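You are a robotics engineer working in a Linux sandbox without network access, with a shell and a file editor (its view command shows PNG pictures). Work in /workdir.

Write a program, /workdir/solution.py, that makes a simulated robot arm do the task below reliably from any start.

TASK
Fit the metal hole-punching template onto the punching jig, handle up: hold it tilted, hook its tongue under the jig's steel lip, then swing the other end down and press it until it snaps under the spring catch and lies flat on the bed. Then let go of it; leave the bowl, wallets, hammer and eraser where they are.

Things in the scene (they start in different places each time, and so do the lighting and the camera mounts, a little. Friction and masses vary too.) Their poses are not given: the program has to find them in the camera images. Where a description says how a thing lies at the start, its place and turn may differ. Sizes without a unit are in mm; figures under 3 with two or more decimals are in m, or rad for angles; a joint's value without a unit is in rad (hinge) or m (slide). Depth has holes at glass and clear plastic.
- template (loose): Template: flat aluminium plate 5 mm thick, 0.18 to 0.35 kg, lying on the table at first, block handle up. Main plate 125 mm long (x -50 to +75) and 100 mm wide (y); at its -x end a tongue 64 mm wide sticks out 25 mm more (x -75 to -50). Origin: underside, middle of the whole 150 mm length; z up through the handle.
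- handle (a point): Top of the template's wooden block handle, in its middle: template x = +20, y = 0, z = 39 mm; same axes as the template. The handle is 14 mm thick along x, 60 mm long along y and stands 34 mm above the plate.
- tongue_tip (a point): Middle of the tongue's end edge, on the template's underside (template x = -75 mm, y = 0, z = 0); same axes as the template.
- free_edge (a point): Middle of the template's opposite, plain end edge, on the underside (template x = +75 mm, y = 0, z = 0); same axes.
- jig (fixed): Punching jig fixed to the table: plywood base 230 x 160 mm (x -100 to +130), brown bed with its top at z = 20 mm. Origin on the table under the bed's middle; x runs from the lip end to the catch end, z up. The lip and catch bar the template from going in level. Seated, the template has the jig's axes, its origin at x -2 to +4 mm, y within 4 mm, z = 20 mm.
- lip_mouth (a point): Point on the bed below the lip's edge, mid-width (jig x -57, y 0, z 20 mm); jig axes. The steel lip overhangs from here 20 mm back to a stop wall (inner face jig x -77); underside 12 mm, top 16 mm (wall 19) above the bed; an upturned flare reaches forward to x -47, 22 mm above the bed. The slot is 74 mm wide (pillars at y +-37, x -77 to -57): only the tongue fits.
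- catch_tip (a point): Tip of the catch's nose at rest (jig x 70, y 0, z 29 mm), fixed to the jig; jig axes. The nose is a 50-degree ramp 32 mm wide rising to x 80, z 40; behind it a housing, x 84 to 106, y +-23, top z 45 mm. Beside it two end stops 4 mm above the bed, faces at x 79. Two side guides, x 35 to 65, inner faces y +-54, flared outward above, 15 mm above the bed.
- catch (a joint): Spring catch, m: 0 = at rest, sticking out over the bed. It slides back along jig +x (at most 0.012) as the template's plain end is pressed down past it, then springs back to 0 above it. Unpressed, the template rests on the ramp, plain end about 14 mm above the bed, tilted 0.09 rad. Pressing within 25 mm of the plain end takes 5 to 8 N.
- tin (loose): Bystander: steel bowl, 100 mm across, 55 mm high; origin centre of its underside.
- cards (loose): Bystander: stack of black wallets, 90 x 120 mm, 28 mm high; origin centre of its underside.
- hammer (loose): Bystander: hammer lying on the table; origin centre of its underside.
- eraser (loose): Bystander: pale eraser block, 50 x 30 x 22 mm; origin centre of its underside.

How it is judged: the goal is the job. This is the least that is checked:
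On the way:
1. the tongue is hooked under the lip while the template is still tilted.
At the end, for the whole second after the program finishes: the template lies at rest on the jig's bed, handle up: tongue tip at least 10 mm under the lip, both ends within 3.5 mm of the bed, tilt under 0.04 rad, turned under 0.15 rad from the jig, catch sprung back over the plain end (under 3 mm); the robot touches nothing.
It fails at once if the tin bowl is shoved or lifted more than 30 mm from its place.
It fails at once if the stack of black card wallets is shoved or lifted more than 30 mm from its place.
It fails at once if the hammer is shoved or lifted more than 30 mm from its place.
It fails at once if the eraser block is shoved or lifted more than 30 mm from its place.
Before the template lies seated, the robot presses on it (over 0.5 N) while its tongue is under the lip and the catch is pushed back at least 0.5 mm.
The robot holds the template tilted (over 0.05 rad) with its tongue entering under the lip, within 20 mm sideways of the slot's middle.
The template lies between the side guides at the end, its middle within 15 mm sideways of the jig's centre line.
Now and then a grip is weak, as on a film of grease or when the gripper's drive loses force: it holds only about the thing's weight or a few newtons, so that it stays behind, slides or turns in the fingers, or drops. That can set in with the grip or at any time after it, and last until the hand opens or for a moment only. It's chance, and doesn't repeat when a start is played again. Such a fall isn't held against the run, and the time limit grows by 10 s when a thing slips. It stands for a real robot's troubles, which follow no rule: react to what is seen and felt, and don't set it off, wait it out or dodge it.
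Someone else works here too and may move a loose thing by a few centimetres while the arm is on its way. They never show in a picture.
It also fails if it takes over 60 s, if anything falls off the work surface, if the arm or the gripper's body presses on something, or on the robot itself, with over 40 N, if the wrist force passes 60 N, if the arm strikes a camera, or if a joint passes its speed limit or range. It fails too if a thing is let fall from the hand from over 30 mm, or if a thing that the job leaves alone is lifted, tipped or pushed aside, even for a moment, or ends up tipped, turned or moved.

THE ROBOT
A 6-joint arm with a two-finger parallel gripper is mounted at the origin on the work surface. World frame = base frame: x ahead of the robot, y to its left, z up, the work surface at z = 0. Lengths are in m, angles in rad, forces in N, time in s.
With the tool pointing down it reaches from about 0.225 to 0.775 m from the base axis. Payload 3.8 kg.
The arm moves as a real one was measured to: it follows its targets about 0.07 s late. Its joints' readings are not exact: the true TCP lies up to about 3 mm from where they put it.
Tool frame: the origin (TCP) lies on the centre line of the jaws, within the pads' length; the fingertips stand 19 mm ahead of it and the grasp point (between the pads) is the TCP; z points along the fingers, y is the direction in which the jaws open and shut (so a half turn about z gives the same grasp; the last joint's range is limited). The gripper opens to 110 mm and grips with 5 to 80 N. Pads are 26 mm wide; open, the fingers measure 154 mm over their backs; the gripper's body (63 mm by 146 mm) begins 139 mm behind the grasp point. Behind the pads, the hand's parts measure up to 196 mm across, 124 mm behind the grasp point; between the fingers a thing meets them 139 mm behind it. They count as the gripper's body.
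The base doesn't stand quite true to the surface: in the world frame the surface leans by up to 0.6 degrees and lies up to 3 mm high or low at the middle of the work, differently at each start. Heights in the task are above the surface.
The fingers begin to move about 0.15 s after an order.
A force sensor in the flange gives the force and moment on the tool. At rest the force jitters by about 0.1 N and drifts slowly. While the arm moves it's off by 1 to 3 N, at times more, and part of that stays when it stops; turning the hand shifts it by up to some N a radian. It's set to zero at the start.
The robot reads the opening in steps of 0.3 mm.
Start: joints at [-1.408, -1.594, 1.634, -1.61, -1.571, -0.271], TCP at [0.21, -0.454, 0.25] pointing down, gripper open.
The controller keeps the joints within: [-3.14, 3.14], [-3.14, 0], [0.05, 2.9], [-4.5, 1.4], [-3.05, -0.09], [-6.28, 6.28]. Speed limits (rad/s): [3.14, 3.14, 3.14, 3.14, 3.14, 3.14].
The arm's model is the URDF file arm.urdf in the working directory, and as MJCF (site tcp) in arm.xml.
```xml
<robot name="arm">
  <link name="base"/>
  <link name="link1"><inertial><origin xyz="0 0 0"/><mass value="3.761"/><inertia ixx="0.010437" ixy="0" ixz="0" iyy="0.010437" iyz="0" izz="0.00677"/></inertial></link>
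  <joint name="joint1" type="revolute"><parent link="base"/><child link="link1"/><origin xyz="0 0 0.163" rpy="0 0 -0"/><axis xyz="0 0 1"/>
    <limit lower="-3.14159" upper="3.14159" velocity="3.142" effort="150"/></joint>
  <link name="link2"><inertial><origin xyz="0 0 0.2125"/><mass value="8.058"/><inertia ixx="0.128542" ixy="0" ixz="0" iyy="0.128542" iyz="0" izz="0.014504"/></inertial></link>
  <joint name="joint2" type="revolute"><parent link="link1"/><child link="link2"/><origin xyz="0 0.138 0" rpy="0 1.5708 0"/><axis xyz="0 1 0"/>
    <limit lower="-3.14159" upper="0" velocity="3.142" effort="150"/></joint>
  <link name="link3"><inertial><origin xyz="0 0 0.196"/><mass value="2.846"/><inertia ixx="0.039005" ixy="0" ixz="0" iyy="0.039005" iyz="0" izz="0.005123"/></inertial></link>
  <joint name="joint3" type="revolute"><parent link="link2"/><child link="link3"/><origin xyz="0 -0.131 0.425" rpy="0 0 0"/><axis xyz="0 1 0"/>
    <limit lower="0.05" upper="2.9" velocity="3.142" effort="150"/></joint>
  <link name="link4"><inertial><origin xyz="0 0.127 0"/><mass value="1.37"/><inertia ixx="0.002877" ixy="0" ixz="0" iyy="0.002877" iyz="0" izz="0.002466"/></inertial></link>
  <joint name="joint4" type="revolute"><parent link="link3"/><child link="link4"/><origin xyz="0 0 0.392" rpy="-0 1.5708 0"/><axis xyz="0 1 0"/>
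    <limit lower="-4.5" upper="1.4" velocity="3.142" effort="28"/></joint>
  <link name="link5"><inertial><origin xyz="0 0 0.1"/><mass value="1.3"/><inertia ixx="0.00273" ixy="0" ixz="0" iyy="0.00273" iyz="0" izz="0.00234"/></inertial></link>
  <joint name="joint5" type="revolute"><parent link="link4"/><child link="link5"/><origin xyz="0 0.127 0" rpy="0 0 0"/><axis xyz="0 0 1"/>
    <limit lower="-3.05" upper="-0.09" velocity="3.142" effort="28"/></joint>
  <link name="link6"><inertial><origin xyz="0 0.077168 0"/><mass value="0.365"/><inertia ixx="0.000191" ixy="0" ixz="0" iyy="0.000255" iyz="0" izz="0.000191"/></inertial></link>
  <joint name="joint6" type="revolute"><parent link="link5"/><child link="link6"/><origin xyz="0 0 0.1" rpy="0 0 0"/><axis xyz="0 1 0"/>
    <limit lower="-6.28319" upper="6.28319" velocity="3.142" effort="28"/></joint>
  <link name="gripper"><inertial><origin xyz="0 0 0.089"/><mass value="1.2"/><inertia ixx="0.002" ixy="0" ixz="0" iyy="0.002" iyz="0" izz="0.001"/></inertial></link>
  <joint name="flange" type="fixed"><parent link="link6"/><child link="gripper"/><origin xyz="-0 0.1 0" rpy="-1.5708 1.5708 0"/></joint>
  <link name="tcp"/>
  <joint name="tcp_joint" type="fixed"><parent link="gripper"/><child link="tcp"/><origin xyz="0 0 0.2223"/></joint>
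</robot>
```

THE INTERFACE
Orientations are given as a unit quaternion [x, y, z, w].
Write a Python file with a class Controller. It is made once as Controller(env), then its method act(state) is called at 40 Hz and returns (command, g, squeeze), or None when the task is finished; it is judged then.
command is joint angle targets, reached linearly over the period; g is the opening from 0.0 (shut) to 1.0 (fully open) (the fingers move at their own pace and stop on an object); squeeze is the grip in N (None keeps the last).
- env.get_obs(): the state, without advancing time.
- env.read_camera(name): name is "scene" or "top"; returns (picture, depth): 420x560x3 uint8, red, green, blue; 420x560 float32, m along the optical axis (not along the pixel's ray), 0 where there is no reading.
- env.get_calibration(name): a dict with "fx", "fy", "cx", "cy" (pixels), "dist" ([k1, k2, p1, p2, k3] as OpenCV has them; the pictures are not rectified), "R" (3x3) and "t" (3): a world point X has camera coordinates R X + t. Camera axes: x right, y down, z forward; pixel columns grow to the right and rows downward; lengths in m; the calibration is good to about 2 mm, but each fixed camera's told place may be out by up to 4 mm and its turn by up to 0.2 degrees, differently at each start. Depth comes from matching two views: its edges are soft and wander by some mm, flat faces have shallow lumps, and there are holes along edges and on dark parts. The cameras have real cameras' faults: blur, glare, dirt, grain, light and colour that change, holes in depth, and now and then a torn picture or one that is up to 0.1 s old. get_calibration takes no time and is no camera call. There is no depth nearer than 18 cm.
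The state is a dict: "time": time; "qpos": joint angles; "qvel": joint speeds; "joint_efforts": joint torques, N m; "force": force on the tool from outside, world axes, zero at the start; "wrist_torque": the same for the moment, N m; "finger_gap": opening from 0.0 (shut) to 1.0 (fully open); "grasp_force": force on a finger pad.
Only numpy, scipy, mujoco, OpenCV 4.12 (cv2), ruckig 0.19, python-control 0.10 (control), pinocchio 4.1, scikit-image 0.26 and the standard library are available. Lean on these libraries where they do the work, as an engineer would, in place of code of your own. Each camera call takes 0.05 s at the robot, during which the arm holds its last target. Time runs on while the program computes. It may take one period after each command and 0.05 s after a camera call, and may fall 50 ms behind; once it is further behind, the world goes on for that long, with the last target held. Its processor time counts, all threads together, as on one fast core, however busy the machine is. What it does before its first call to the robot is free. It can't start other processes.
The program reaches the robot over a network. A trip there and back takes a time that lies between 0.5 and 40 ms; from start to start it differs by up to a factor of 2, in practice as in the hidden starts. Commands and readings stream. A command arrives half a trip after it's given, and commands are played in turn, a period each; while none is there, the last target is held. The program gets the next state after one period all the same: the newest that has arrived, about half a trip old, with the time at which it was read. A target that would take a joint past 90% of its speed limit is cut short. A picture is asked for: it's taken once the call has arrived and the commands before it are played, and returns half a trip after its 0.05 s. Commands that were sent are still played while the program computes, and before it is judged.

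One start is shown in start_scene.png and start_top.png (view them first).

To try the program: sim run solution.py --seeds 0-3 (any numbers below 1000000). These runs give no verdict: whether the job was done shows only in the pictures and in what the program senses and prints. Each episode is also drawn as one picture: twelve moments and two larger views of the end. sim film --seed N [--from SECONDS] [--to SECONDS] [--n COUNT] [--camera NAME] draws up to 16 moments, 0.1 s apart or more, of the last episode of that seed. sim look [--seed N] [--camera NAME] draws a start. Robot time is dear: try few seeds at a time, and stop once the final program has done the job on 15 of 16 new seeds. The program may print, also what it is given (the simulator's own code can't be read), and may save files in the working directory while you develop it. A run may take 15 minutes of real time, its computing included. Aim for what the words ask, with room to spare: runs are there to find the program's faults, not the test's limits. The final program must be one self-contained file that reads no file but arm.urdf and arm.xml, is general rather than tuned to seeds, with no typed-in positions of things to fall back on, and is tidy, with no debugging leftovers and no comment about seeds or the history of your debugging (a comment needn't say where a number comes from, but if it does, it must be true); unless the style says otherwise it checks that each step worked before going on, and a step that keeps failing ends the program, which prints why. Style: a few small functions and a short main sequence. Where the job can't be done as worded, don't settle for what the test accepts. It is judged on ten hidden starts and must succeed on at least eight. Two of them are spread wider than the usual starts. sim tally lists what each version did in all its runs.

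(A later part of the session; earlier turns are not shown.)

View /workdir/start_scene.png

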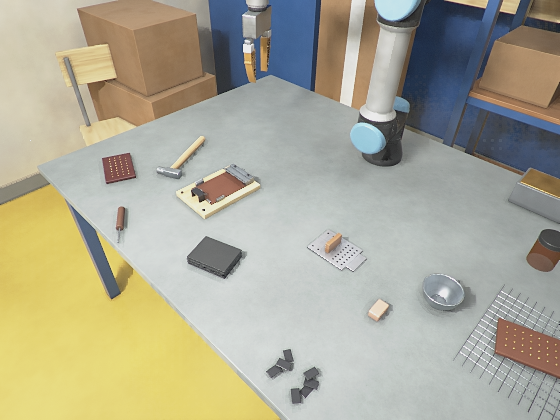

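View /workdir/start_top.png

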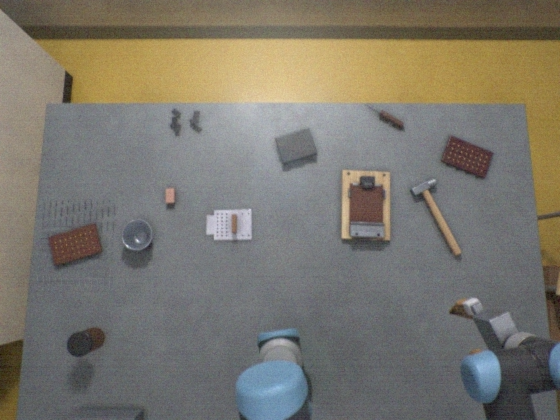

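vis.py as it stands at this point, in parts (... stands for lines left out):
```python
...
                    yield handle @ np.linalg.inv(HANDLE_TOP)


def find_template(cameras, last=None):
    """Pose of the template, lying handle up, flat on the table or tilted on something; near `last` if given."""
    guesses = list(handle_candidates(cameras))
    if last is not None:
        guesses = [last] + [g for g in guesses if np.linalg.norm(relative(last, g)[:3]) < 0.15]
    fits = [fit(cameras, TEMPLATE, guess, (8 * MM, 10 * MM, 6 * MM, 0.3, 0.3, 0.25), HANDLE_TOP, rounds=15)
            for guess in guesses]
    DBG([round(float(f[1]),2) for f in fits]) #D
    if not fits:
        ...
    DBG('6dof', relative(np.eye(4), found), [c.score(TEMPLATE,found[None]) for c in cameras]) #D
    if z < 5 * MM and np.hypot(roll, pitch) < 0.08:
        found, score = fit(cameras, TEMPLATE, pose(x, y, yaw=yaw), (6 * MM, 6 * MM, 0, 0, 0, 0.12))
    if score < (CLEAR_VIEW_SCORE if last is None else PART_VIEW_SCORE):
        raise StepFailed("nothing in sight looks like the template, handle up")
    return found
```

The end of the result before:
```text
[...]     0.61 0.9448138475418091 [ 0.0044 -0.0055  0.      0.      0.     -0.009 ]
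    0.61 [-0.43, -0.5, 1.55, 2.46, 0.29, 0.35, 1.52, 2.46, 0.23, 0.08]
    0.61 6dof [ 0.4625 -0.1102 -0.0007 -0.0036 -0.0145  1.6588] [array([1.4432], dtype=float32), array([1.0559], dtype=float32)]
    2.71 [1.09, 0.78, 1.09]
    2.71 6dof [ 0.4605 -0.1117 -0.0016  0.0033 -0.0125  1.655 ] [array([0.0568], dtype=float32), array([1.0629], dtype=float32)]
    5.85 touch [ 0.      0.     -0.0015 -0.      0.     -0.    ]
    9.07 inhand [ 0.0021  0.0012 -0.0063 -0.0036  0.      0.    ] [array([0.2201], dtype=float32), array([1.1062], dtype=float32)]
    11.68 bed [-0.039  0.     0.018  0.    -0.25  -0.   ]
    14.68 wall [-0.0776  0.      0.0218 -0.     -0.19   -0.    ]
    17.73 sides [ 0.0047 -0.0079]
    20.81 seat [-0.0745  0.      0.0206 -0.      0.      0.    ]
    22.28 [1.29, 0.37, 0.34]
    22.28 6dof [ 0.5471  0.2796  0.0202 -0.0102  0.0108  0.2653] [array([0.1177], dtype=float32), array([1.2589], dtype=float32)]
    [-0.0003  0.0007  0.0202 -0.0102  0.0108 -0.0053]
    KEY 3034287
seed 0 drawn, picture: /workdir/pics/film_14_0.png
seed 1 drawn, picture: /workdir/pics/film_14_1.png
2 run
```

```bash
cd /workdir; cat > p.py <<'E'
import pickle,sys,numpy as np,cv2,matplotlib; matplotlib.use('Agg'); import matplotlib.pyplot as plt
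S=sys.argv[1:]; f,ax=plt.subplots(4,len(S),figsize=(20,13),squeeze=False); ims=[]
for i,s in enumerate(S):
    d=pickle.load(open(f'data/r{s}.pkl','rb')); L=d['log']; g=lambda k:np.array([l[0][k] for l in L]); t=g('time')
    ax[0,i].plot(t,g('force')); ax[1,i].plot(t,g('wrist_torque')); ax[2,i].plot(t,g('finger_gap')*110,t,g('grasp_force')); ax[3,i].plot(t,[[l[1][2,3],l[2][2,3]] for l in L]); ax[3,i].set_ylim(0,.13)
    for a in ax[:,i]:a.grid()
    last={}
    for tt,n,fr in d['fr']: last[tt,n]=fr[0]
    for n in('top','scene'): ims.append(np.hstack([cv2.resize(v[90:330,130:440,::-1],None,fx=1.7,fy=1.7) for k,v in last.items() if k[1]==n][-4:]))
plt.tight_layout(); plt.savefig('a.png'); cv2.imwrite('b.png',np.vstack(ims))
E
python p.py 0 1
```

View /workdir/a.png

View /workdir/b.png

View /workdir/pics/film_14_0.png

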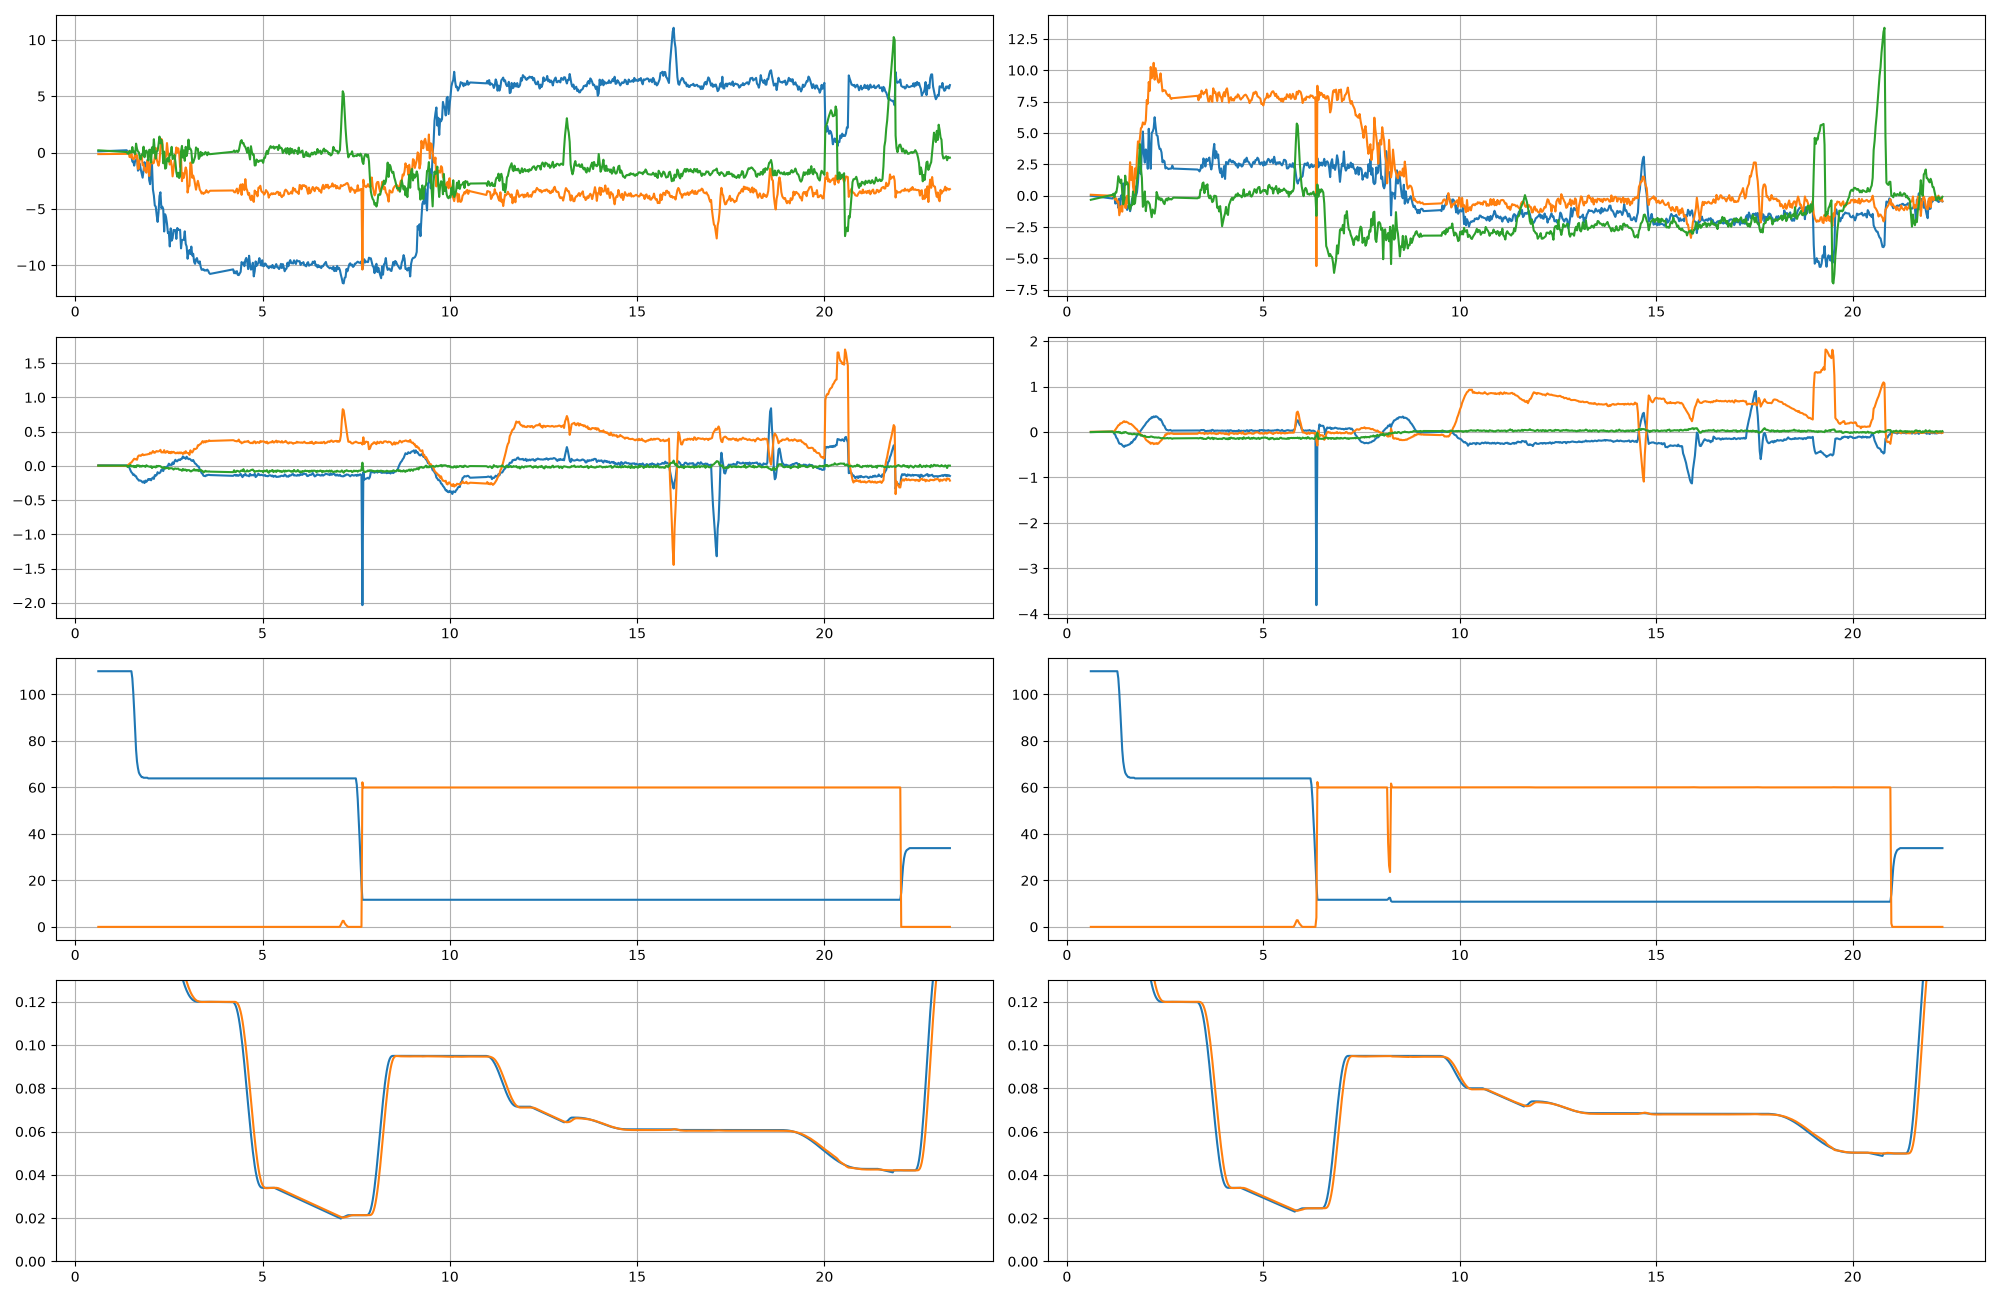

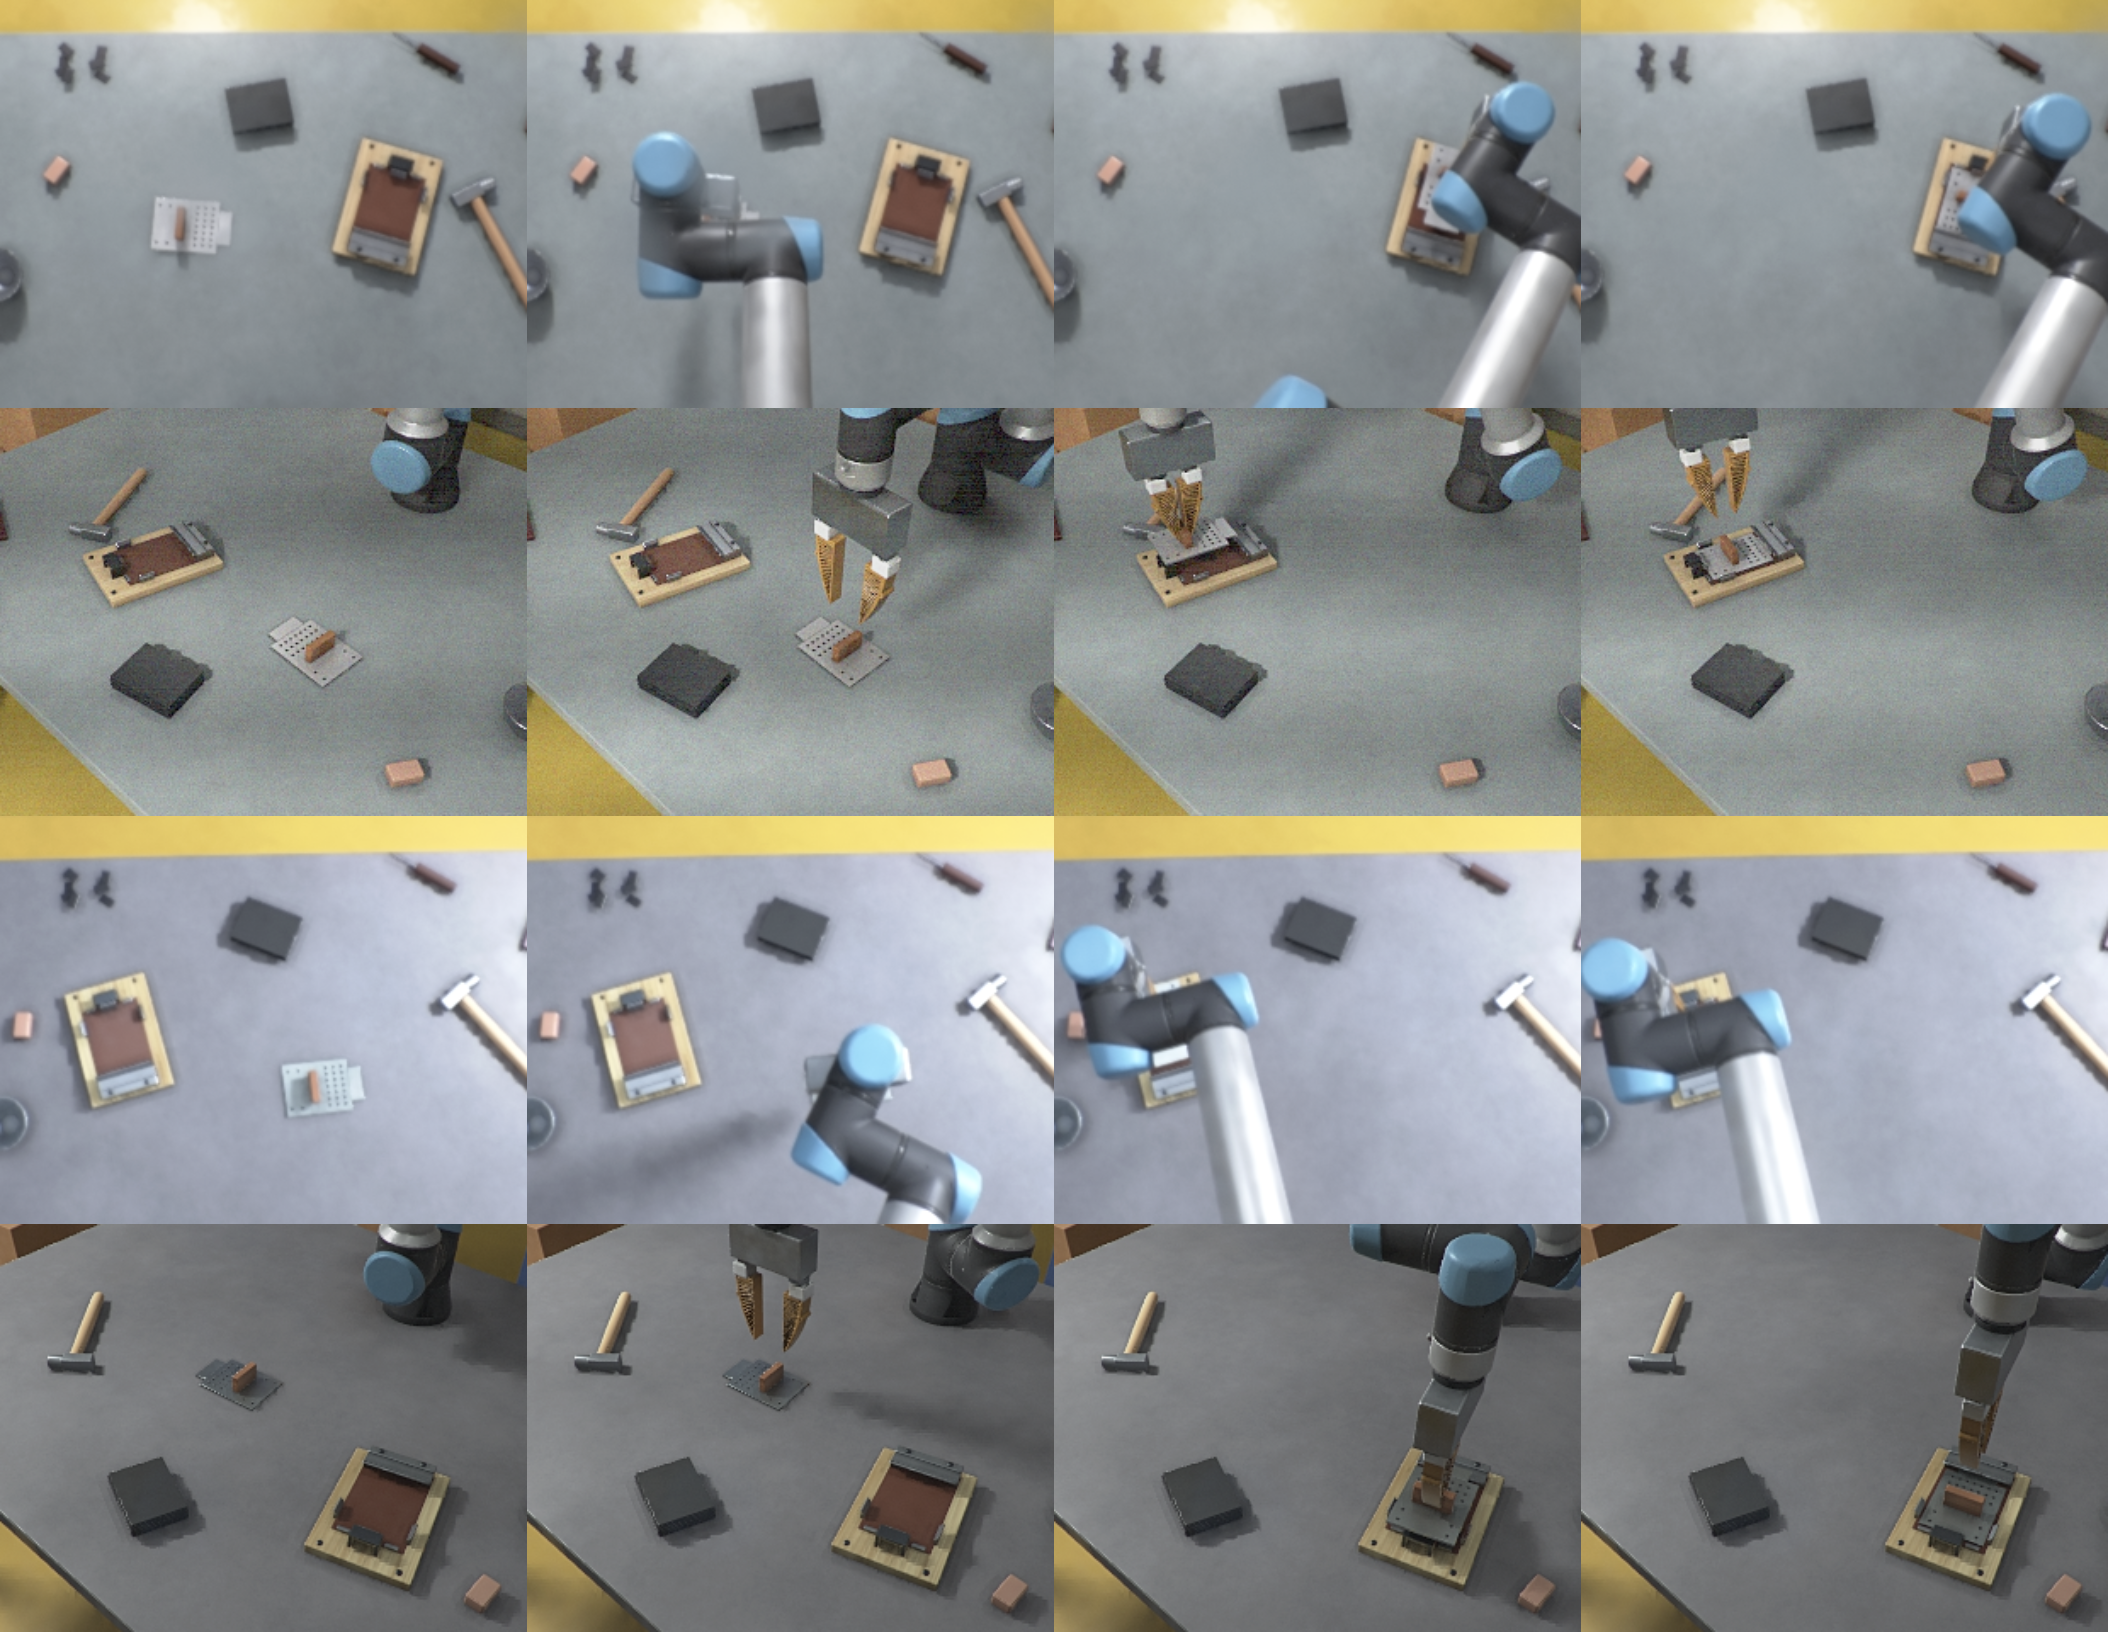

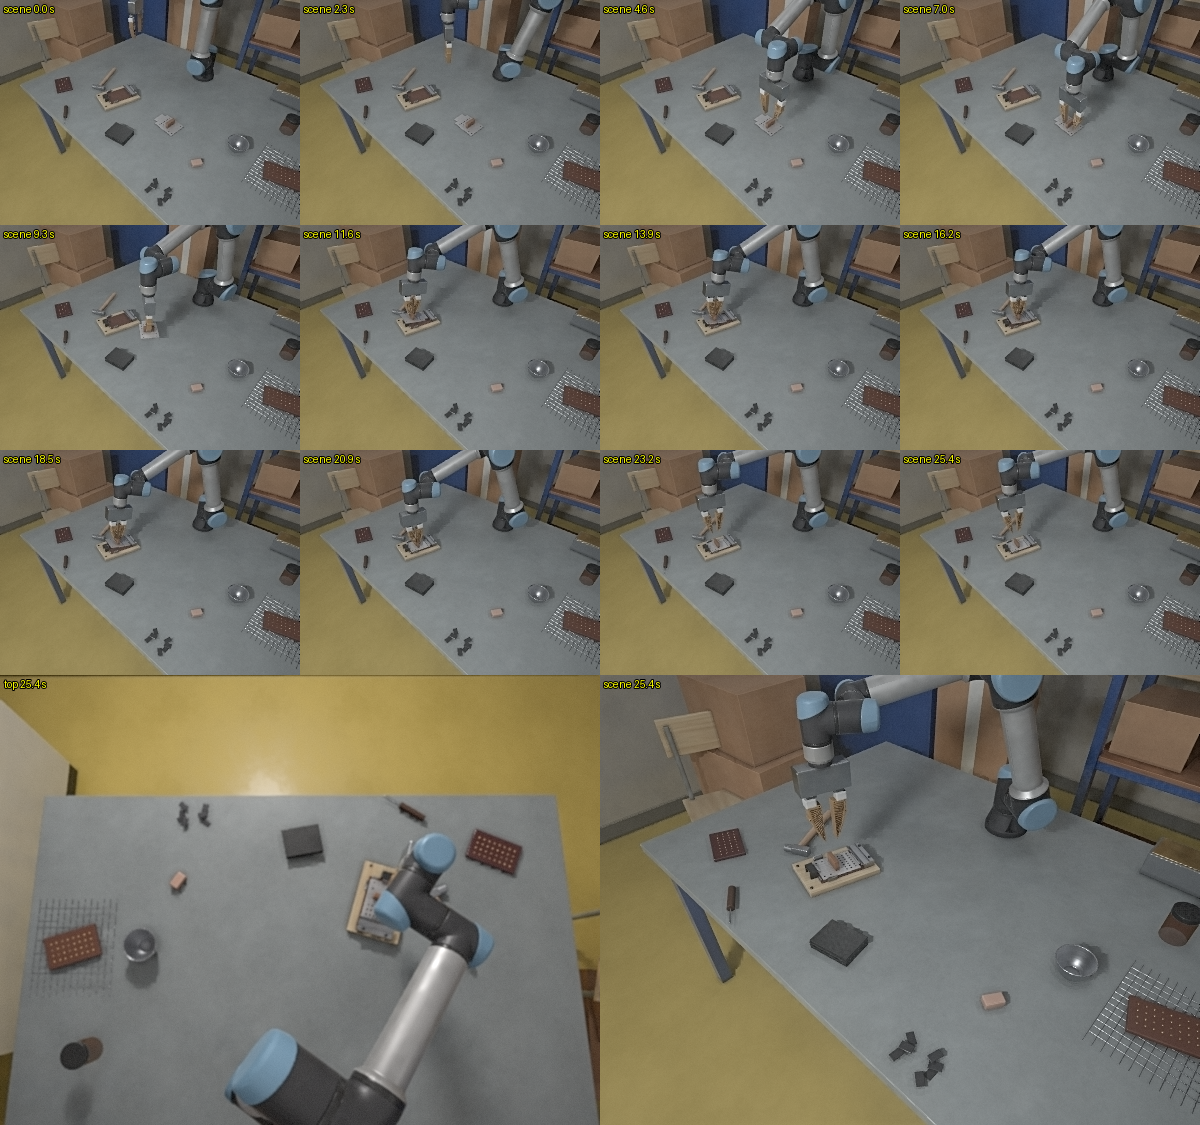

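```bash
cd /workdir; python - <<'E'
s=open('vis.py').read()
s=s.replace('''def find_template(cameras, last=None):
    """Pose of the template, lying handle up, flat on the table or tilted on something; near `last` if given."""
    guesses = list(handle_candidates(cameras))
    if last is not None:
        guesses = [last] + [g for g in guesses if np.linalg.norm(relative(last, g)[:3]) < 0.15]
''','''def find_template(cameras, least_score, *expected):
    """Pose of the template, which lies handle up, flat on the table or tilted on something."""
''').replace("for guess in guesses]","for guess in (*expected, *handle_candidates(cameras))]").replace("(CLEAR_VIEW_SCORE if last is None else PART_VIEW_SCORE)","least_score")
open('vis.py','w').write(s)
s=open('arm.py').read()
s=s.replace('''BUMP_FORCE = 20.0
HANDLE_GAP = (10 * MM, 19 * MM)''','''DRIFT_PER_RADIAN = 10.0          # allowance for the force reading's shift as the hand turns, N
HANDLE_GAP = (6 * MM, 18 * MM)   # finger gaps that mean the handle is between the soft pads''')
s=s.replace("limit=BUMP_FORCE","limit=15.0").replace("speed=0.35, turn_speed=1.0","speed=0.3, turn_speed=0.9")
s=s.replace("- rest) > limit:","- rest) > limit + DRIFT_PER_RADIAN * s * turn.magnitude():")
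s=s.replace('''        self.holding = False

    def tcp''','''        self.holding = False
        self.weak_periods = 0

    def tcp''')
s=s.replace('''        if self.holding and self.state["finger_gap"] * STROKE < HANDLE_GAP[0]:
            self.holding = False
            raise StepFailed("the template slipped out of the fingers")
''','''        if self.holding:
            self.check_grip()

    def check_grip(self):
        if self.state["finger_gap"] * STROKE < HANDLE_GAP[0]:
            self.holding = False
            raise StepFailed("the template slipped out of the fingers")
        self.weak_periods = self.weak_periods + 1 if self.state["grasp_force"] < SQUEEZE / 3 else 0
        if self.weak_periods == 8:    # reported once, so that the template can still be set down
            raise StepFailed("the grip has gone weak")
''')
s=s.replace('''        self.opening, self.holding = opening, False
        yield from self.wait(0.25)
''','''        self.holding, self.weak_periods = False, 0
        for self.opening in span(self.state["finger_gap"] * STROKE, opening, 24):
            yield from self.step(self.target)
        yield from self.wait(0.1)
''').replace("Open or shut the fingers, wait","Open or shut the fingers gently, wait")
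open('arm.py','w').write(s)
E
cat > task.py <<'E'
# ---------------------------------------------------------------- the job

ATTEMPTS = 4
BED = 20 * MM
CARRY_HEIGHT = 78 * MM
TIP_CLEARANCE = 1 * MM                                     # fingertips above the plate
GRIP = pose(x=20 * MM, z=(5 + 19) * MM + TIP_CLEARANCE)    # the hand, in the template's frame
TONGUE = np.linalg.inv(GRIP) @ pose(x=-75 * MM)            # the tongue's tip, in the hand's frame
OUTSIDE, INSIDE, WALL = -39 * MM, -70 * MM, -77 * MM       # jig x of the tongue's tip as it goes under the lip
STEEP, SHALLOW = 0.25, 0.19    # tilts that clear both the catch and the lip, at OUTSIDE and at INSIDE


def at_height(frame, z):
    return pose(z=z - frame[2, 3]) @ frame


def move_tongue(arm, jig, tongue, x, height, tilt, **options):
    """Bring the tongue's tip to jig x, at a height above the bed, with the plain end tilted up."""
    goal = jig @ pose(x=x, z=BED + height, pitch=-tilt) @ np.linalg.inv(tongue)
    yield from arm.move(goal, about=tongue, **options)


def look(arm, cameras):
    yield from arm.wait(0.25)
    for camera in cameras:
        camera.capture(4)


def locate(arm, cameras, least_score, *expected):
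    """Find the template in fresh pictures, taking them again if it does not show."""
    for tries_left in (2, 1, 0):
        yield from look(arm, cameras)
        try:
            return find_template(cameras, least_score, *expected)
        except StepFailed:
            if not tries_left:
                raise


def hover(arm, cameras, template):
    """Get the hand above the handle, following the template if it is moved meanwhile; return its pose."""
    arm.opening = 64 * MM
    arm.face(template @ GRIP)
    for _ in range(ATTEMPTS):
        yield from arm.move(template @ GRIP @ pose(z=110 * MM))
        before = template
        template = yield from locate(arm, cameras, PART_VIEW_SCORE, before)
        if np.linalg.norm(relative(before, template)[:3]) < 8 * MM:
            return template
        print("The template has been moved; following it.")
    raise StepFailed("the template does not stay put")


def grasp(arm, template):
    """Feel for the plate with the fingertips and grip the handle just above it."""
    yield from arm.move(template @ GRIP @ pose(z=9 * MM), speed=0.09, limit=10)
    touch = yield from arm.probe(-template[:3, 2], 25 * MM)
    DBG('touch', relative(template @ GRIP, touch)) #D
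    yield from arm.move(touch @ pose(z=TIP_CLEARANCE))
    gap = yield from arm.jaws(0)
    if not HANDLE_GAP[0] < gap < HANDLE_GAP[1]:
        raise StepFailed(f"the fingers shut to {gap / MM:.0f} mm, which is not the handle")
    if arm.state["grasp_force"] < SQUEEZE / 3:
        raise StepFailed("the grip is too weak to lift with")
    arm.holding = True


def carry(arm, jig, goal):
    """Lift the template, first drawing its tongue out if that is under the lip, and take it above the goal."""
    x, y, z, roll, pitch, yaw = relative(jig, arm.target @ TONGUE)
    if WALL - 8 * MM < x < OUTSIDE and abs(y) < 60 * MM and z < BED + 12 * MM:
        for way_x in (x + 1 * MM, OUTSIDE):
            tilt = max(-pitch, np.interp(way_x, (INSIDE, OUTSIDE), (SHALLOW, STEEP)))
            tip = jig @ pose(way_x, y, z + 1.5 * MM, roll, -tilt, yaw)
            yield from arm.move(tip @ np.linalg.inv(TONGUE), speed=0.04, turn_speed=0.2, about=TONGUE)
    height = CARRY_HEIGHT + GRIP[2, 3]
    yield from arm.move(at_height(arm.target, height), speed=0.1)
    yield from arm.move(at_height(goal, height), speed=0.25)


def inspect_grip(arm, cameras, jig):
    """See how the template hangs above the jig; return the jig's pose for the arm, and the tongue's in the hand."""
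    yield from look(arm, cameras)
    held = arm.hand() @ np.linalg.inv(GRIP)
    fits = [fit(cameras, TEMPLATE, held @ pose(z=-sag), (10 * MM, 15 * MM, 9 * MM, 0.2, 0, 0))
            for sag in (0, 12 * MM, 24 * MM)]
    seen, score = max(fits, key=lambda f: f[1])
    DBG('inhand', relative(held, seen), [c.score(TEMPLATE,seen[None]) for c in cameras]) #D
    x, y, z, roll = relative(held, seen)[:4]
    if score < PART_VIEW_SCORE or z < -12 * MM or abs(roll) > 0.05:
        raise StepFailed("the template has slid or turned in the fingers")
    # The jaws centre the handle along x, so an offset that way lies between the cameras and the arm.
    return jig @ pose(x=-x), pose(y=y, z=z) @ TONGUE


def hook(arm, jig, tongue):
    """Feel for the bed, then slide the tilted tongue under the lip to the wall; return the jig's pose as felt."""
    yield from move_tongue(arm, jig, tongue, OUTSIDE, 5 * MM, STEEP, speed=0.05, turn_speed=0.3, limit=8)
    touch = yield from arm.probe(-jig[:3, 2], 11 * MM)
    DBG('bed', relative(jig, touch @ tongue)) #D
    jig = jig @ pose(z=relative(jig, touch @ tongue)[2] - BED)
    yield from move_tongue(arm, jig, tongue, OUTSIDE, 2 * MM, STEEP)
    yield from move_tongue(arm, jig, tongue, INSIDE, 2 * MM, SHALLOW, speed=0.025, limit=8)
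    touch = yield from arm.probe(-jig[:3, 0], 13 * MM, force=4)
    DBG('wall', relative(jig, touch @ tongue)) #D
    short = relative(jig, touch @ tongue)[0] - WALL
    if short > 5 * MM:
        raise StepFailed("the tongue stuck before it reached the wall")
    return jig @ pose(x=short)


def press(arm, jig, tongue):
    """Swing the plain end down about the tongue and press it past the catch, on to the bed."""
    arm.holding = False    # from here on the jig bears the template
    x = WALL + 2.5 * MM
    yield from move_tongue(arm, jig, tongue, x, 1.5 * MM, SHALLOW)
    ys=[] #D
    for sg in (1,-1)*SIDES: #D
        t = yield from arm.probe(sg*jig[:3,1], 12*MM); ys.append(relative(jig,t@tongue)[1]) #D
        yield from move_tongue(arm, jig, tongue, x, 1.5 * MM, SHALLOW) #D
    DBG('sides',np.array(ys)) #D
    yield from move_tongue(arm, jig, tongue, x, 1 * MM, 0, turn_speed=0.09, limit=30)
    touch = yield from arm.probe(-jig[:3, 2], 20 * MM, speed=6 * MM, force=15)
    DBG('seat', relative(jig, touch @ tongue)) #D
    if relative(jig, touch @ tongue)[2] > BED + 2.5 * MM:
        raise StepFailed("the template stopped short of the bed")


def fit_template(arm, cameras, jig, template):
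    template = yield from hover(arm, cameras, template)
    yield from grasp(arm, template)
    yield from carry(arm, jig, jig @ pose(x=OUTSIDE) @ np.linalg.inv(TONGUE))
    jig, tongue = yield from inspect_grip(arm, cameras, jig)
    jig = yield from hook(arm, jig, tongue)
    yield from press(arm, jig, tongue)


def set_down(arm, jig, place):
    """Lay a badly held template on a free place on the table."""
    try:
        yield from carry(arm, jig, place @ GRIP)
        yield from arm.move(place @ GRIP @ pose(z=35 * MM), speed=0.08)
        yield from arm.probe(-place[:3, 2], 45 * MM, speed=20 * MM, force=5)
    except StepFailed as why:
        if arm.holding:
            raise
        print(f"On the way back {why}.")


def let_go(arm, home):
    yield from arm.jaws(max(arm.opening, 36 * MM))
    yield from arm.move(arm.target @ pose(z=0.1), speed=0.15, limit=30)
    arm.face(home)
    yield from arm.move(home)


def is_seated(jig, template):
    x, y, z, roll, pitch, yaw = relative(jig @ pose(z=BED), template)
    tilt = np.hypot(roll, pitch)
    print(f"Template from its seat: x {x / MM:.1f}, y {y / MM:.1f}, z {z / MM:.1f} mm, "
          f"tilt {tilt:.3f}, turn {yaw:.3f} rad.")
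    return max(abs(x), abs(y)) < 6 * MM and abs(z) < 3 * MM and tilt < 0.04 and abs(yaw) < 0.1


def job(arm, cameras):
    home = arm.target
    jig = find_jig(cameras)
    template = first_place = yield from locate(arm, cameras, CLEAR_VIEW_SCORE)
    for attempt in range(1, ATTEMPTS + 1):
        try:
            yield from fit_template(arm, cameras, jig, template)
        except StepFailed as why:
            print(f"Attempt {attempt} stopped at {arm.state['time']:.1f} s: {why}.")
            if arm.holding:
                yield from set_down(arm, jig, first_place)
        left_at = arm.target @ np.linalg.inv(GRIP)
        yield from let_go(arm, home)
        template = yield from locate(arm, cameras, CLEAR_VIEW_SCORE, left_at)
        if is_seated(jig, template):
            print("Done: the template lies seated.")
            return
    raise StepFailed(f"the template is not seated after {ATTEMPTS} attempts")


class Controller:
    def __init__(self, env):
        cameras = [Camera(env, "top"), Camera(env, "scene")]
        self.cameras = cameras #D
        for camera in cameras:
            camera.capture(6)
        table = pose(*np.mean([camera.level() for camera in cameras], 0))
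        self.arm = Arm(env.get_obs(), table)
        self.commands = job(self.arm, cameras)

    def act(self, state):
        self.arm.state = state
        try:
            return next(self.commands, None)
        except StepFailed as why:
            print(f"Giving up: {why}.")
            return None
E
echo "SIDES=1" >> dbg.py; bash go.sh 2-7 | cut -c1-190
```

```text
seed 2: stopped at 30.26 s: the program stopped with an error, or used up its computing time (30.26 s, 2.33 s of it while the program computed)
  peaks (forces smoothed over 0.04 s; joint_speed as a share of its limit): {'wrist_N': 17.41, 'joint_speed': 0.57}; upsets: ['template was moved 19 mm at 3.9 s']
  printed:
    Traceback (most recent call last):
      File "/workdir/dev.py", line 589, in act
        pickle.dump(dict(log=s.log,fr=s.e.fr,cal={n:s.e.get_calibration(n) for n in('top','scene')},poses=[c.pose for c in s.cameras]),open(f'data/{k}.pkl','wb'))
        ~~~~~~~~~~~^^^^^^^^^^^^^^^^^^^^^^^^^^^^^^^^^^^^^^^^^^^^^^^^^^^^^^^^^^^^^^^^^^^^^^^^^^^^^^^^^^^^^^^^^^^^^^^^^^^^^^^^^^^^^^^^^^^^^^^^^^^^^^^^^^^^^^^^^^^^^^^
    OSError: [Errno 27] File too large
    0.61 0.9304084181785583 [-0.0071  0.0024  0.      0.      0.      0.002 ]
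    0.99 [-0.11, -0.21, 0.95, 1.12, 1.55, 2.79, 0.24, 0.21, 0.11, 0.18, 0.06, -0.21, 1.54, 2.79, 0.17, 0.23]
    0.99 6dof [ 0.4798  0.2849  0.0007 -0.0197  0.0062  0.8867] [array([1.4298], dtype=float32), array([1.3724], dtype=float32)]
    4.93 [1.06, -0.08, -0.24, 0.14, 0.17, -0.01, -0.22, 1.03, 1.62, -0.05, 0.17, 0.16, 0.19]
    4.93 6dof [ 0.496   0.2748  0.0003 -0.0158 -0.0054  0.8913] [array([0.2655], dtype=float32), array([1.3802], dtype=float32)]
    The template has been moved; following it.
    6.31 [1.49, -0.11, -0.28, 0.12, 0.05, 0.55, 0.45, 0.24, 0.22, 0.01, -0.22, 0.06, 0.11, 0.15, 0.2]
    6.31 6dof [ 0.4961  0.2749  0.0009 -0.0244 -0.0013  0.8882] [array([0.1025], dtype=float32), array([1.4201], dtype=float32)]
    9.93 touch [ 0.      0.     -0.0002 -0.      0.     -0.    ]
    13.93 inhand [ 0.0027  0.004  -0.0017 -0.0071  0.     -0.    ] [array([0.3486], dtype=float32), array([1.5112], dtype=float32)]
    16.61 bed [-0.039  0.     0.019 -0.    -0.25  -0.   ]
    19.33 wall [-0.0769 -0.      0.022   0.     -0.19    0.    ]
    22.51 sides [ 0.0055 -0.008 ]
    25.66 seat [-0.0745  0.      0.0185  0.      0.      0.    ]
    29.33 [2.77, -0.1, -0.24, 0.22, 0.31, 0.55, 0.51, 2.77, 1.78, -0.02, -0.25, 0.49, 0.54, 0.22, 0.28]
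    29.33 6dof [ 0.6273 -0.1594  0.0203 -0.0011  0.0127 -0.2621] [array([1.294], dtype=float32), array([1.5372], dtype=float32)]
    Template from its seat: x 1.8, y 0.4, z 0.3 mm, tilt 0.013, turn -0.018 rad.
    Done: the template lies seated.
    KEY 257051
seed 3: stopped at 30.77 s: the program stopped with an error, or used up its computing time (30.77 s, 2.19 s of it while the program computed)
  peaks (forces smoothed over 0.04 s; joint_speed as a share of its limit): {'wrist_N': 14.98, 'joint_speed': 0.44}; upsets: ['template was moved 25 mm at 2.7 s']
  printed:
    Traceback (most recent call last):
      File "/workdir/dev.py", line 589, in act
        pickle.dump(dict(log=s.log,fr=s.e.fr,cal={n:s.e.get_calibration(n) for n in('top','scene')},poses=[c.pose for c in s.cameras]),open(f'data/{k}.pkl','wb'))
        ~~~~~~~~~~~^^^^^^^^^^^^^^^^^^^^^^^^^^^^^^^^^^^^^^^^^^^^^^^^^^^^^^^^^^^^^^^^^^^^^^^^^^^^^^^^^^^^^^^^^^^^^^^^^^^^^^^^^^^^^^^^^^^^^^^^^^^^^^^^^^^^^^^^^^^^^^^
    OSError: [Errno 27] File too large
    0.62 0.9223874807357788 [-0.0005  0.0033  0.      0.      0.      0.0013]
    0.99 [-0.19, -0.36, 0.08, 0.03, 2.26, 1.29, -0.11, -0.31, 0.36, 0.22, 0.37, 0.23, 2.26, 1.31]
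    0.99 6dof [ 0.5831 -0.2389 -0.0004 -0.0096 -0.0026 -2.949 ] [array([1.1708], dtype=float32), array([1.1016], dtype=float32)]
    3.60 [1.25, -0.24, -0.36, 0.06, 0.15, -0.16, -0.34, 0.36, 0.22, 1.75, 0.83]
    3.60 6dof [ 0.5709 -0.218  -0.0001 -0.0057 -0.0083 -2.9239] [array([0.6938], dtype=float32), array([1.0706], dtype=float32)]
    The template has been moved; following it.
    4.96 [1.53, -0.2, -0.37, 0.13, 0.05, 0.48, 0.34, 0.36, 0.25, 1.59, 0.72]
    4.96 6dof [ 0.5712 -0.2173  0.0005 -0.0024  0.0069 -2.9191] [array([0.5471], dtype=float32), array([1.0491], dtype=float32)]
    8.96 touch [-0.      0.     -0.0042  0.      0.     -0.    ]
    14.31 inhand [ 0.0028 -0.0084  0.0029 -0.024   0.      0.    ] [array([0.053], dtype=float32), array([1.1646], dtype=float32)]
    16.94 bed [-0.039   0.      0.0199  0.     -0.25    0.    ]
    19.32 wall [-0.0741  0.      0.022   0.     -0.19    0.    ]
    22.14 sides [ 0.0039 -0.007 ]
    24.89 seat [-0.0745 -0.      0.0203 -0.      0.      0.    ]
    29.77 [2.55, -0.26, -0.44, 0.6, 0.22, 0.5, 0.75, 2.55, 1.59, 0.56, 0.49, -0.16, -0.34, 2.58, 1.58, 0.6, 0.43]
    29.77 6dof [ 0.5381  0.2762  0.0206 -0.0008  0.0003  0.0128] [array([1.2561], dtype=float32), array([1.3418], dtype=float32)]
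    Template from its seat: x 1.6, y -0.2, z 0.6 mm, tilt 0.001, turn -0.026 rad.
    Done: the template lies seated.
    KEY 2009347
seed 4: stopped at 28.17 s: the program stopped with an error, or used up its computing time (28.17 s, 1.66 s of it while the program computed)
  peaks (forces smoothed over 0.04 s; joint_speed as a share of its limit): {'wrist_N': 13.12, 'joint_speed': 0.35}
  printed:
    Traceback (most recent call last):
      File "/workdir/dev.py", line 589, in act
        pickle.dump(dict(log=s.log,fr=s.e.fr,cal={n:s.e.get_calibration(n) for n in('top','scene')},poses=[c.pose for c in s.cameras]),open(f'data/{k}.pkl','wb'))
        ~~~~~~~~~~~^^^^^^^^^^^^^^^^^^^^^^^^^^^^^^^^^^^^^^^^^^^^^^^^^^^^^^^^^^^^^^^^^^^^^^^^^^^^^^^^^^^^^^^^^^^^^^^^^^^^^^^^^^^^^^^^^^^^^^^^^^^^^^^^^^^^^^^^^^^^^^^
    OSError: [Errno 27] File too large
    0.62 0.9311037063598633 [0.0042 0.0038 0.     0.     0.     0.0059]
    1.00 [-0.32, -0.37, 0.09, -0.02, 2.7, 1.51, -0.19, -0.36, 0.31, 0.14, 2.72, 1.52]
    1.00 6dof [ 0.5123  0.1037  0.0003  0.0056 -0.0144 -0.2936] [array([1.4359], dtype=float32), array([1.3112], dtype=float32)]
    4.83 [1.5, -0.36, -0.39, -0.35, -0.23, 1.53, 0.97, 0.18, 0.0, 0.04, 0.2]
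    4.83 6dof [ 0.5113  0.1031  0.0006  0.0116 -0.0027 -0.284 ] [array([0.1929], dtype=float32), array([1.3721], dtype=float32)]
    8.93 touch [ 0.     0.    -0.005 -0.     0.    -0.   ]
    11.78 inhand [-0.0018  0.0022  0.0046 -0.0182  0.      0.    ] [array([0.0541], dtype=float32), array([1.3703], dtype=float32)]
    14.43 bed [-0.039  -0.      0.0201 -0.     -0.25    0.    ]
    17.20 wall [-0.0773 -0.      0.022  -0.     -0.19    0.    ]
    19.98 sides [ 0.0051 -0.0056]
    22.65 seat [-0.0745  0.      0.0205  0.      0.      0.    ]
    27.20 [2.54, -0.33, -0.37, 0.36, 0.49, 2.56, 1.55, 0.54, 0.62, -0.18, -0.35, 0.48, 0.48, 2.58, 1.56, 0.53, 0.52]
    27.20 6dof [ 0.5286 -0.0761  0.0205  0.0113  0.0015 -0.275 ] [array([1.2976], dtype=float32), array([1.3242], dtype=float32)]
    Template from its seat: x 1.1, y -1.0, z 0.5 mm, tilt 0.011, turn -0.017 rad.
    Done: the template lies seated.
    KEY 1710453
seed 5: stopped at 39.49 s: the program stopped with an error, or used up its computing time (39.49 s, 2.7 s of it while the program computed)
  peaks (forces smoothed over 0.04 s; joint_speed as a share of its limit): {'wrist_N': 14.87, 'joint_speed': 0.35}
  printed:
    Traceback (most recent call last):
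      File "/workdir/dev.py", line 589, in act
        pickle.dump(dict(log=s.log,fr=s.e.fr,cal={n:s.e.get_calibration(n) for n in('top','scene')},poses=[c.pose for c in s.cameras]),open(f'data/{k}.pkl','wb'))
        ~~~~~~~~~~~^^^^^^^^^^^^^^^^^^^^^^^^^^^^^^^^^^^^^^^^^^^^^^^^^^^^^^^^^^^^^^^^^^^^^^^^^^^^^^^^^^^^^^^^^^^^^^^^^^^^^^^^^^^^^^^^^^^^^^^^^^^^^^^^^^^^^^^^^^^^^^^
    OSError: [Errno 27] File too large
    0.62 0.9587466716766357 [0.0043 0.0007 0.     0.     0.     0.0154]
    0.99 [2.09, 1.05, 0.43, 0.67, 0.52, 0.24, 0.25, 0.29, 2.11, 1.08, 0.27, 0.4]
    0.99 6dof [ 0.5692 -0.2257  0.0002  0.016  -0.0036 -1.6644] [array([1.1596], dtype=float32), array([0.9701], dtype=float32)]
    3.57 [1.51, 0.1, 0.39, 0.14, 0.03, 0.27, 0.41, 0.47, 0.17, 0.26, 0.26, 1.52, 0.74, 0.11, -0.09]
    3.57 6dof [ 0.5685 -0.2263 -0.0003 -0.0035 -0.0007 -1.6774] [array([0.5187], dtype=float32), array([1.0383], dtype=float32)]
    7.61 touch [-0.      0.     -0.0036 -0.      0.     -0.    ]
    Attempt 1 stopped at 9.1 s: the template slipped out of the fingers.
    12.38 [-0.3, 0.12, 0.03, 2.17, 1.16, 0.39, 0.54, 0.53, 0.21, 0.28, 0.2, 2.15, 1.13, 0.18, 0.4]
    12.38 6dof [ 0.5688 -0.2279 -0.0007 -0.0065 -0.0112 -1.6824] [array([1.1782], dtype=float32), array([1.069], dtype=float32)]
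    Template from its seat: x 46.6, y -351.5, z -20.0 mm, tilt 0.000, turn -1.548 rad.
    15.01 [1.47, 0.19, 0.1, 0.4, 0.64, 0.47, 0.21, 0.23, 0.28, 1.47, 0.7]
    15.01 6dof [ 0.5688 -0.2278 -0.0008 -0.0028 -0.0046 -1.6758] [array([0.5128], dtype=float32), array([1.0079], dtype=float32)]
    18.99 touch [ 0.    -0.    -0.004  0.     0.    -0.   ]
    22.77 inhand [ 0.0014 -0.0027  0.0025 -0.0152  0.      0.    ] [array([0.098], dtype=float32), array([1.2155], dtype=float32)]
    25.52 bed [-0.039  -0.      0.0188  0.     -0.25   -0.    ]
    28.24 wall [-0.0768  0.      0.022  -0.     -0.19    0.    ]
    31.17 sides [ 0.005  -0.0069]
    33.87 seat [-0.0745 -0.      0.0206  0.      0.     -0.    ]
    38.57 [2.68, 0.37, 0.34, 2.65, 1.74, 0.59, 0.67, -0.14, -0.34, 0.6, 0.48, 2.66, 1.75, 0.6, 0.6]
    38.57 6dof [ 0.57    0.1272  0.0203  0.0196  0.0027 -0.1401] [array([1.1774], dtype=float32), array([1.5362], dtype=float32)]
    Template from its seat: x 1.3, y 0.9, z 0.3 mm, tilt 0.020, turn -0.009 rad.
    Done: the template lies seated.
    KEY 1733434
seed 6: stopped at 28.04 s: the program stopped with an error, or used up its computing time (28.04 s, 1.35 s of it while the program computed)
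  peaks (forces smoothed over 0.04 s; joint_speed as a share of its limit): {'wrist_N': 11.74, 'joint_speed': 0.55}
  printed:
    Traceback (most recent call last):
      File "/workdir/dev.py", line 589, in act
        pickle.dump(dict(log=s.log,fr=s.e.fr,cal={n:s.e.get_calibration(n) for n in('top','scene')},poses=[c.pose for c in s.cameras]),open(f'data/{k}.pkl','wb'))
        ~~~~~~~~~~~^^^^^^^^^^^^^^^^^^^^^^^^^^^^^^^^^^^^^^^^^^^^^^^^^^^^^^^^^^^^^^^^^^^^^^^^^^^^^^^^^^^^^^^^^^^^^^^^^^^^^^^^^^^^^^^^^^^^^^^^^^^^^^^^^^^^^^^^^^^^^^^
    OSError: [Errno 27] File too large
    0.62 0.9414828419685364 [0.0085 0.0049 0.     0.     0.     0.0125]
    1.00 [-0.13, -0.24, 1.65, 3.05, -0.06, -0.33, 0.04, 0.07, 1.64, 3.02]
    1.00 6dof [ 0.5473  0.1657  0.0002 -0.0053  0.0012  2.2524] [array([1.4659], dtype=float32), array([1.6274], dtype=float32)]
    4.45 [2.09, -0.18, -0.3, -0.1, -0.34, 1.02, 2.09]
    4.45 6dof [ 0.5466  0.165   0.     -0.0136 -0.0028  2.2586] [array([0.4901], dtype=float32), array([1.6762], dtype=float32)]
    8.22 touch [-0.     -0.     -0.0032 -0.      0.     -0.    ]
    12.88 inhand [ 0.0018 -0.002   0.002   0.0036  0.      0.    ] [array([0.1457], dtype=float32), array([1.0738], dtype=float32)]
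    15.61 bed [-0.039  -0.      0.0189 -0.     -0.25   -0.    ]
    18.28 wall [-0.0765 -0.      0.022  -0.     -0.19   -0.    ]
    21.11 sides [ 0.0057 -0.0052]
    23.83 seat [-0.0745  0.      0.0201  0.      0.     -0.    ]
    27.21 [2.51, -0.12, -0.25, 2.59, 1.76, 0.48, 0.4, -0.32, -0.09, 2.55, 1.77]
    27.21 6dof [ 0.5494 -0.1834  0.0201  0.0092  0.0072 -0.0834] [array([1.3521], dtype=float32), array([1.264], dtype=float32)]
    Template from its seat: x 1.3, y -0.6, z 0.1 mm, tilt 0.012, turn -0.011 rad.
    Done: the template lies seated.
    KEY 284537
seed 7: stopped at 26.79 s: the program stopped with an error, or used up its computing time (26.79 s, 1.79 s of it while the program computed)
  peaks (forces smoothed over 0.04 s; joint_speed as a share of its limit): {'wrist_N': 13.62, 'joint_speed': 0.4}
  printed:
    Traceback (most recent call last):
      File "/workdir/dev.py", line 589, in act
        pickle.dump(dict(log=s.log,fr=s.e.fr,cal={n:s.e.get_calibration(n) for n in('top','scene')},poses=[c.pose for c in s.cameras]),open(f'data/{k}.pkl','wb'))
        ~~~~~~~~~~~^^^^^^^^^^^^^^^^^^^^^^^^^^^^^^^^^^^^^^^^^^^^^^^^^^^^^^^^^^^^^^^^^^^^^^^^^^^^^^^^^^^^^^^^^^^^^^^^^^^^^^^^^^^^^^^^^^^^^^^^^^^^^^^^^^^^^^^^^^^^^^^
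    OSError: [Errno 27] File too large
    0.62 0.9666665196418762 [-0.004   0.0024  0.      0.      0.      0.0002]
    0.99 [-0.26, -0.31, -0.2, 0.32, 0.1, 0.26, 0.19, 0.02, 2.7, 1.43, 0.34, 0.19, 0.16, 0.29, 2.7, 1.42]
    0.99 6dof [ 0.5646 -0.1435 -0.0001 -0.0067 -0.0002 -1.2601] [array([1.4535], dtype=float32), array([1.3296], dtype=float32)]
    3.83 [1.56, -0.22, -0.33, 0.06, 0.36, 0.12, 0.21, 0.41, 0.2, 0.13, 0.2, 1.57, 0.68]
    3.83 6dof [ 0.5647 -0.1434  0.0003  0.0007 -0.0069 -1.2555] [array([0.2887], dtype=float32), array([1.3067], dtype=float32)]
    7.43 touch [-0.      0.     -0.0002  0.      0.      0.    ]
    10.81 inhand [ 0.0014  0.0005 -0.0013 -0.0108  0.     -0.    ] [array([0.2218], dtype=float32), array([1.1735], dtype=float32)]
    13.49 bed [-0.039  0.     0.019  0.    -0.25   0.   ]
    15.77 wall [-0.0731  0.      0.022   0.     -0.19   -0.    ]
    18.57 sides [ 0.0044 -0.0064]
    21.27 seat [-0.0745  0.      0.0202 -0.      0.      0.    ]
    25.92 [2.57, -0.23, -0.3, 2.59, 1.57, 0.49, 0.26, 0.53, 0.45, 2.53, 1.53, 0.5, 0.67]
    25.92 6dof [ 0.4476  0.1783  0.0196  0.0078  0.008  -0.1822] [array([1.3705], dtype=float32), array([1.2505], dtype=float32)]
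    Template from its seat: x 2.8, y 0.2, z -0.4 mm, tilt 0.011, turn -0.013 rad.
    Done: the template lies seated.
    KEY 1379548
seed 2 drawn, picture: /workdir/pics/film_20_2.png
seed 3 drawn, picture: /workdir/pics/film_20_3.png
seed 4 drawn, picture: /workdir/pics/film_20_4.png
seed 5 drawn, picture: /workdir/pics/film_20_5.png
seed 6 drawn, picture: /workdir/pics/film_20_6.png
seed 7 drawn, picture: /workdir/pics/film_20_7.png
6 run
```

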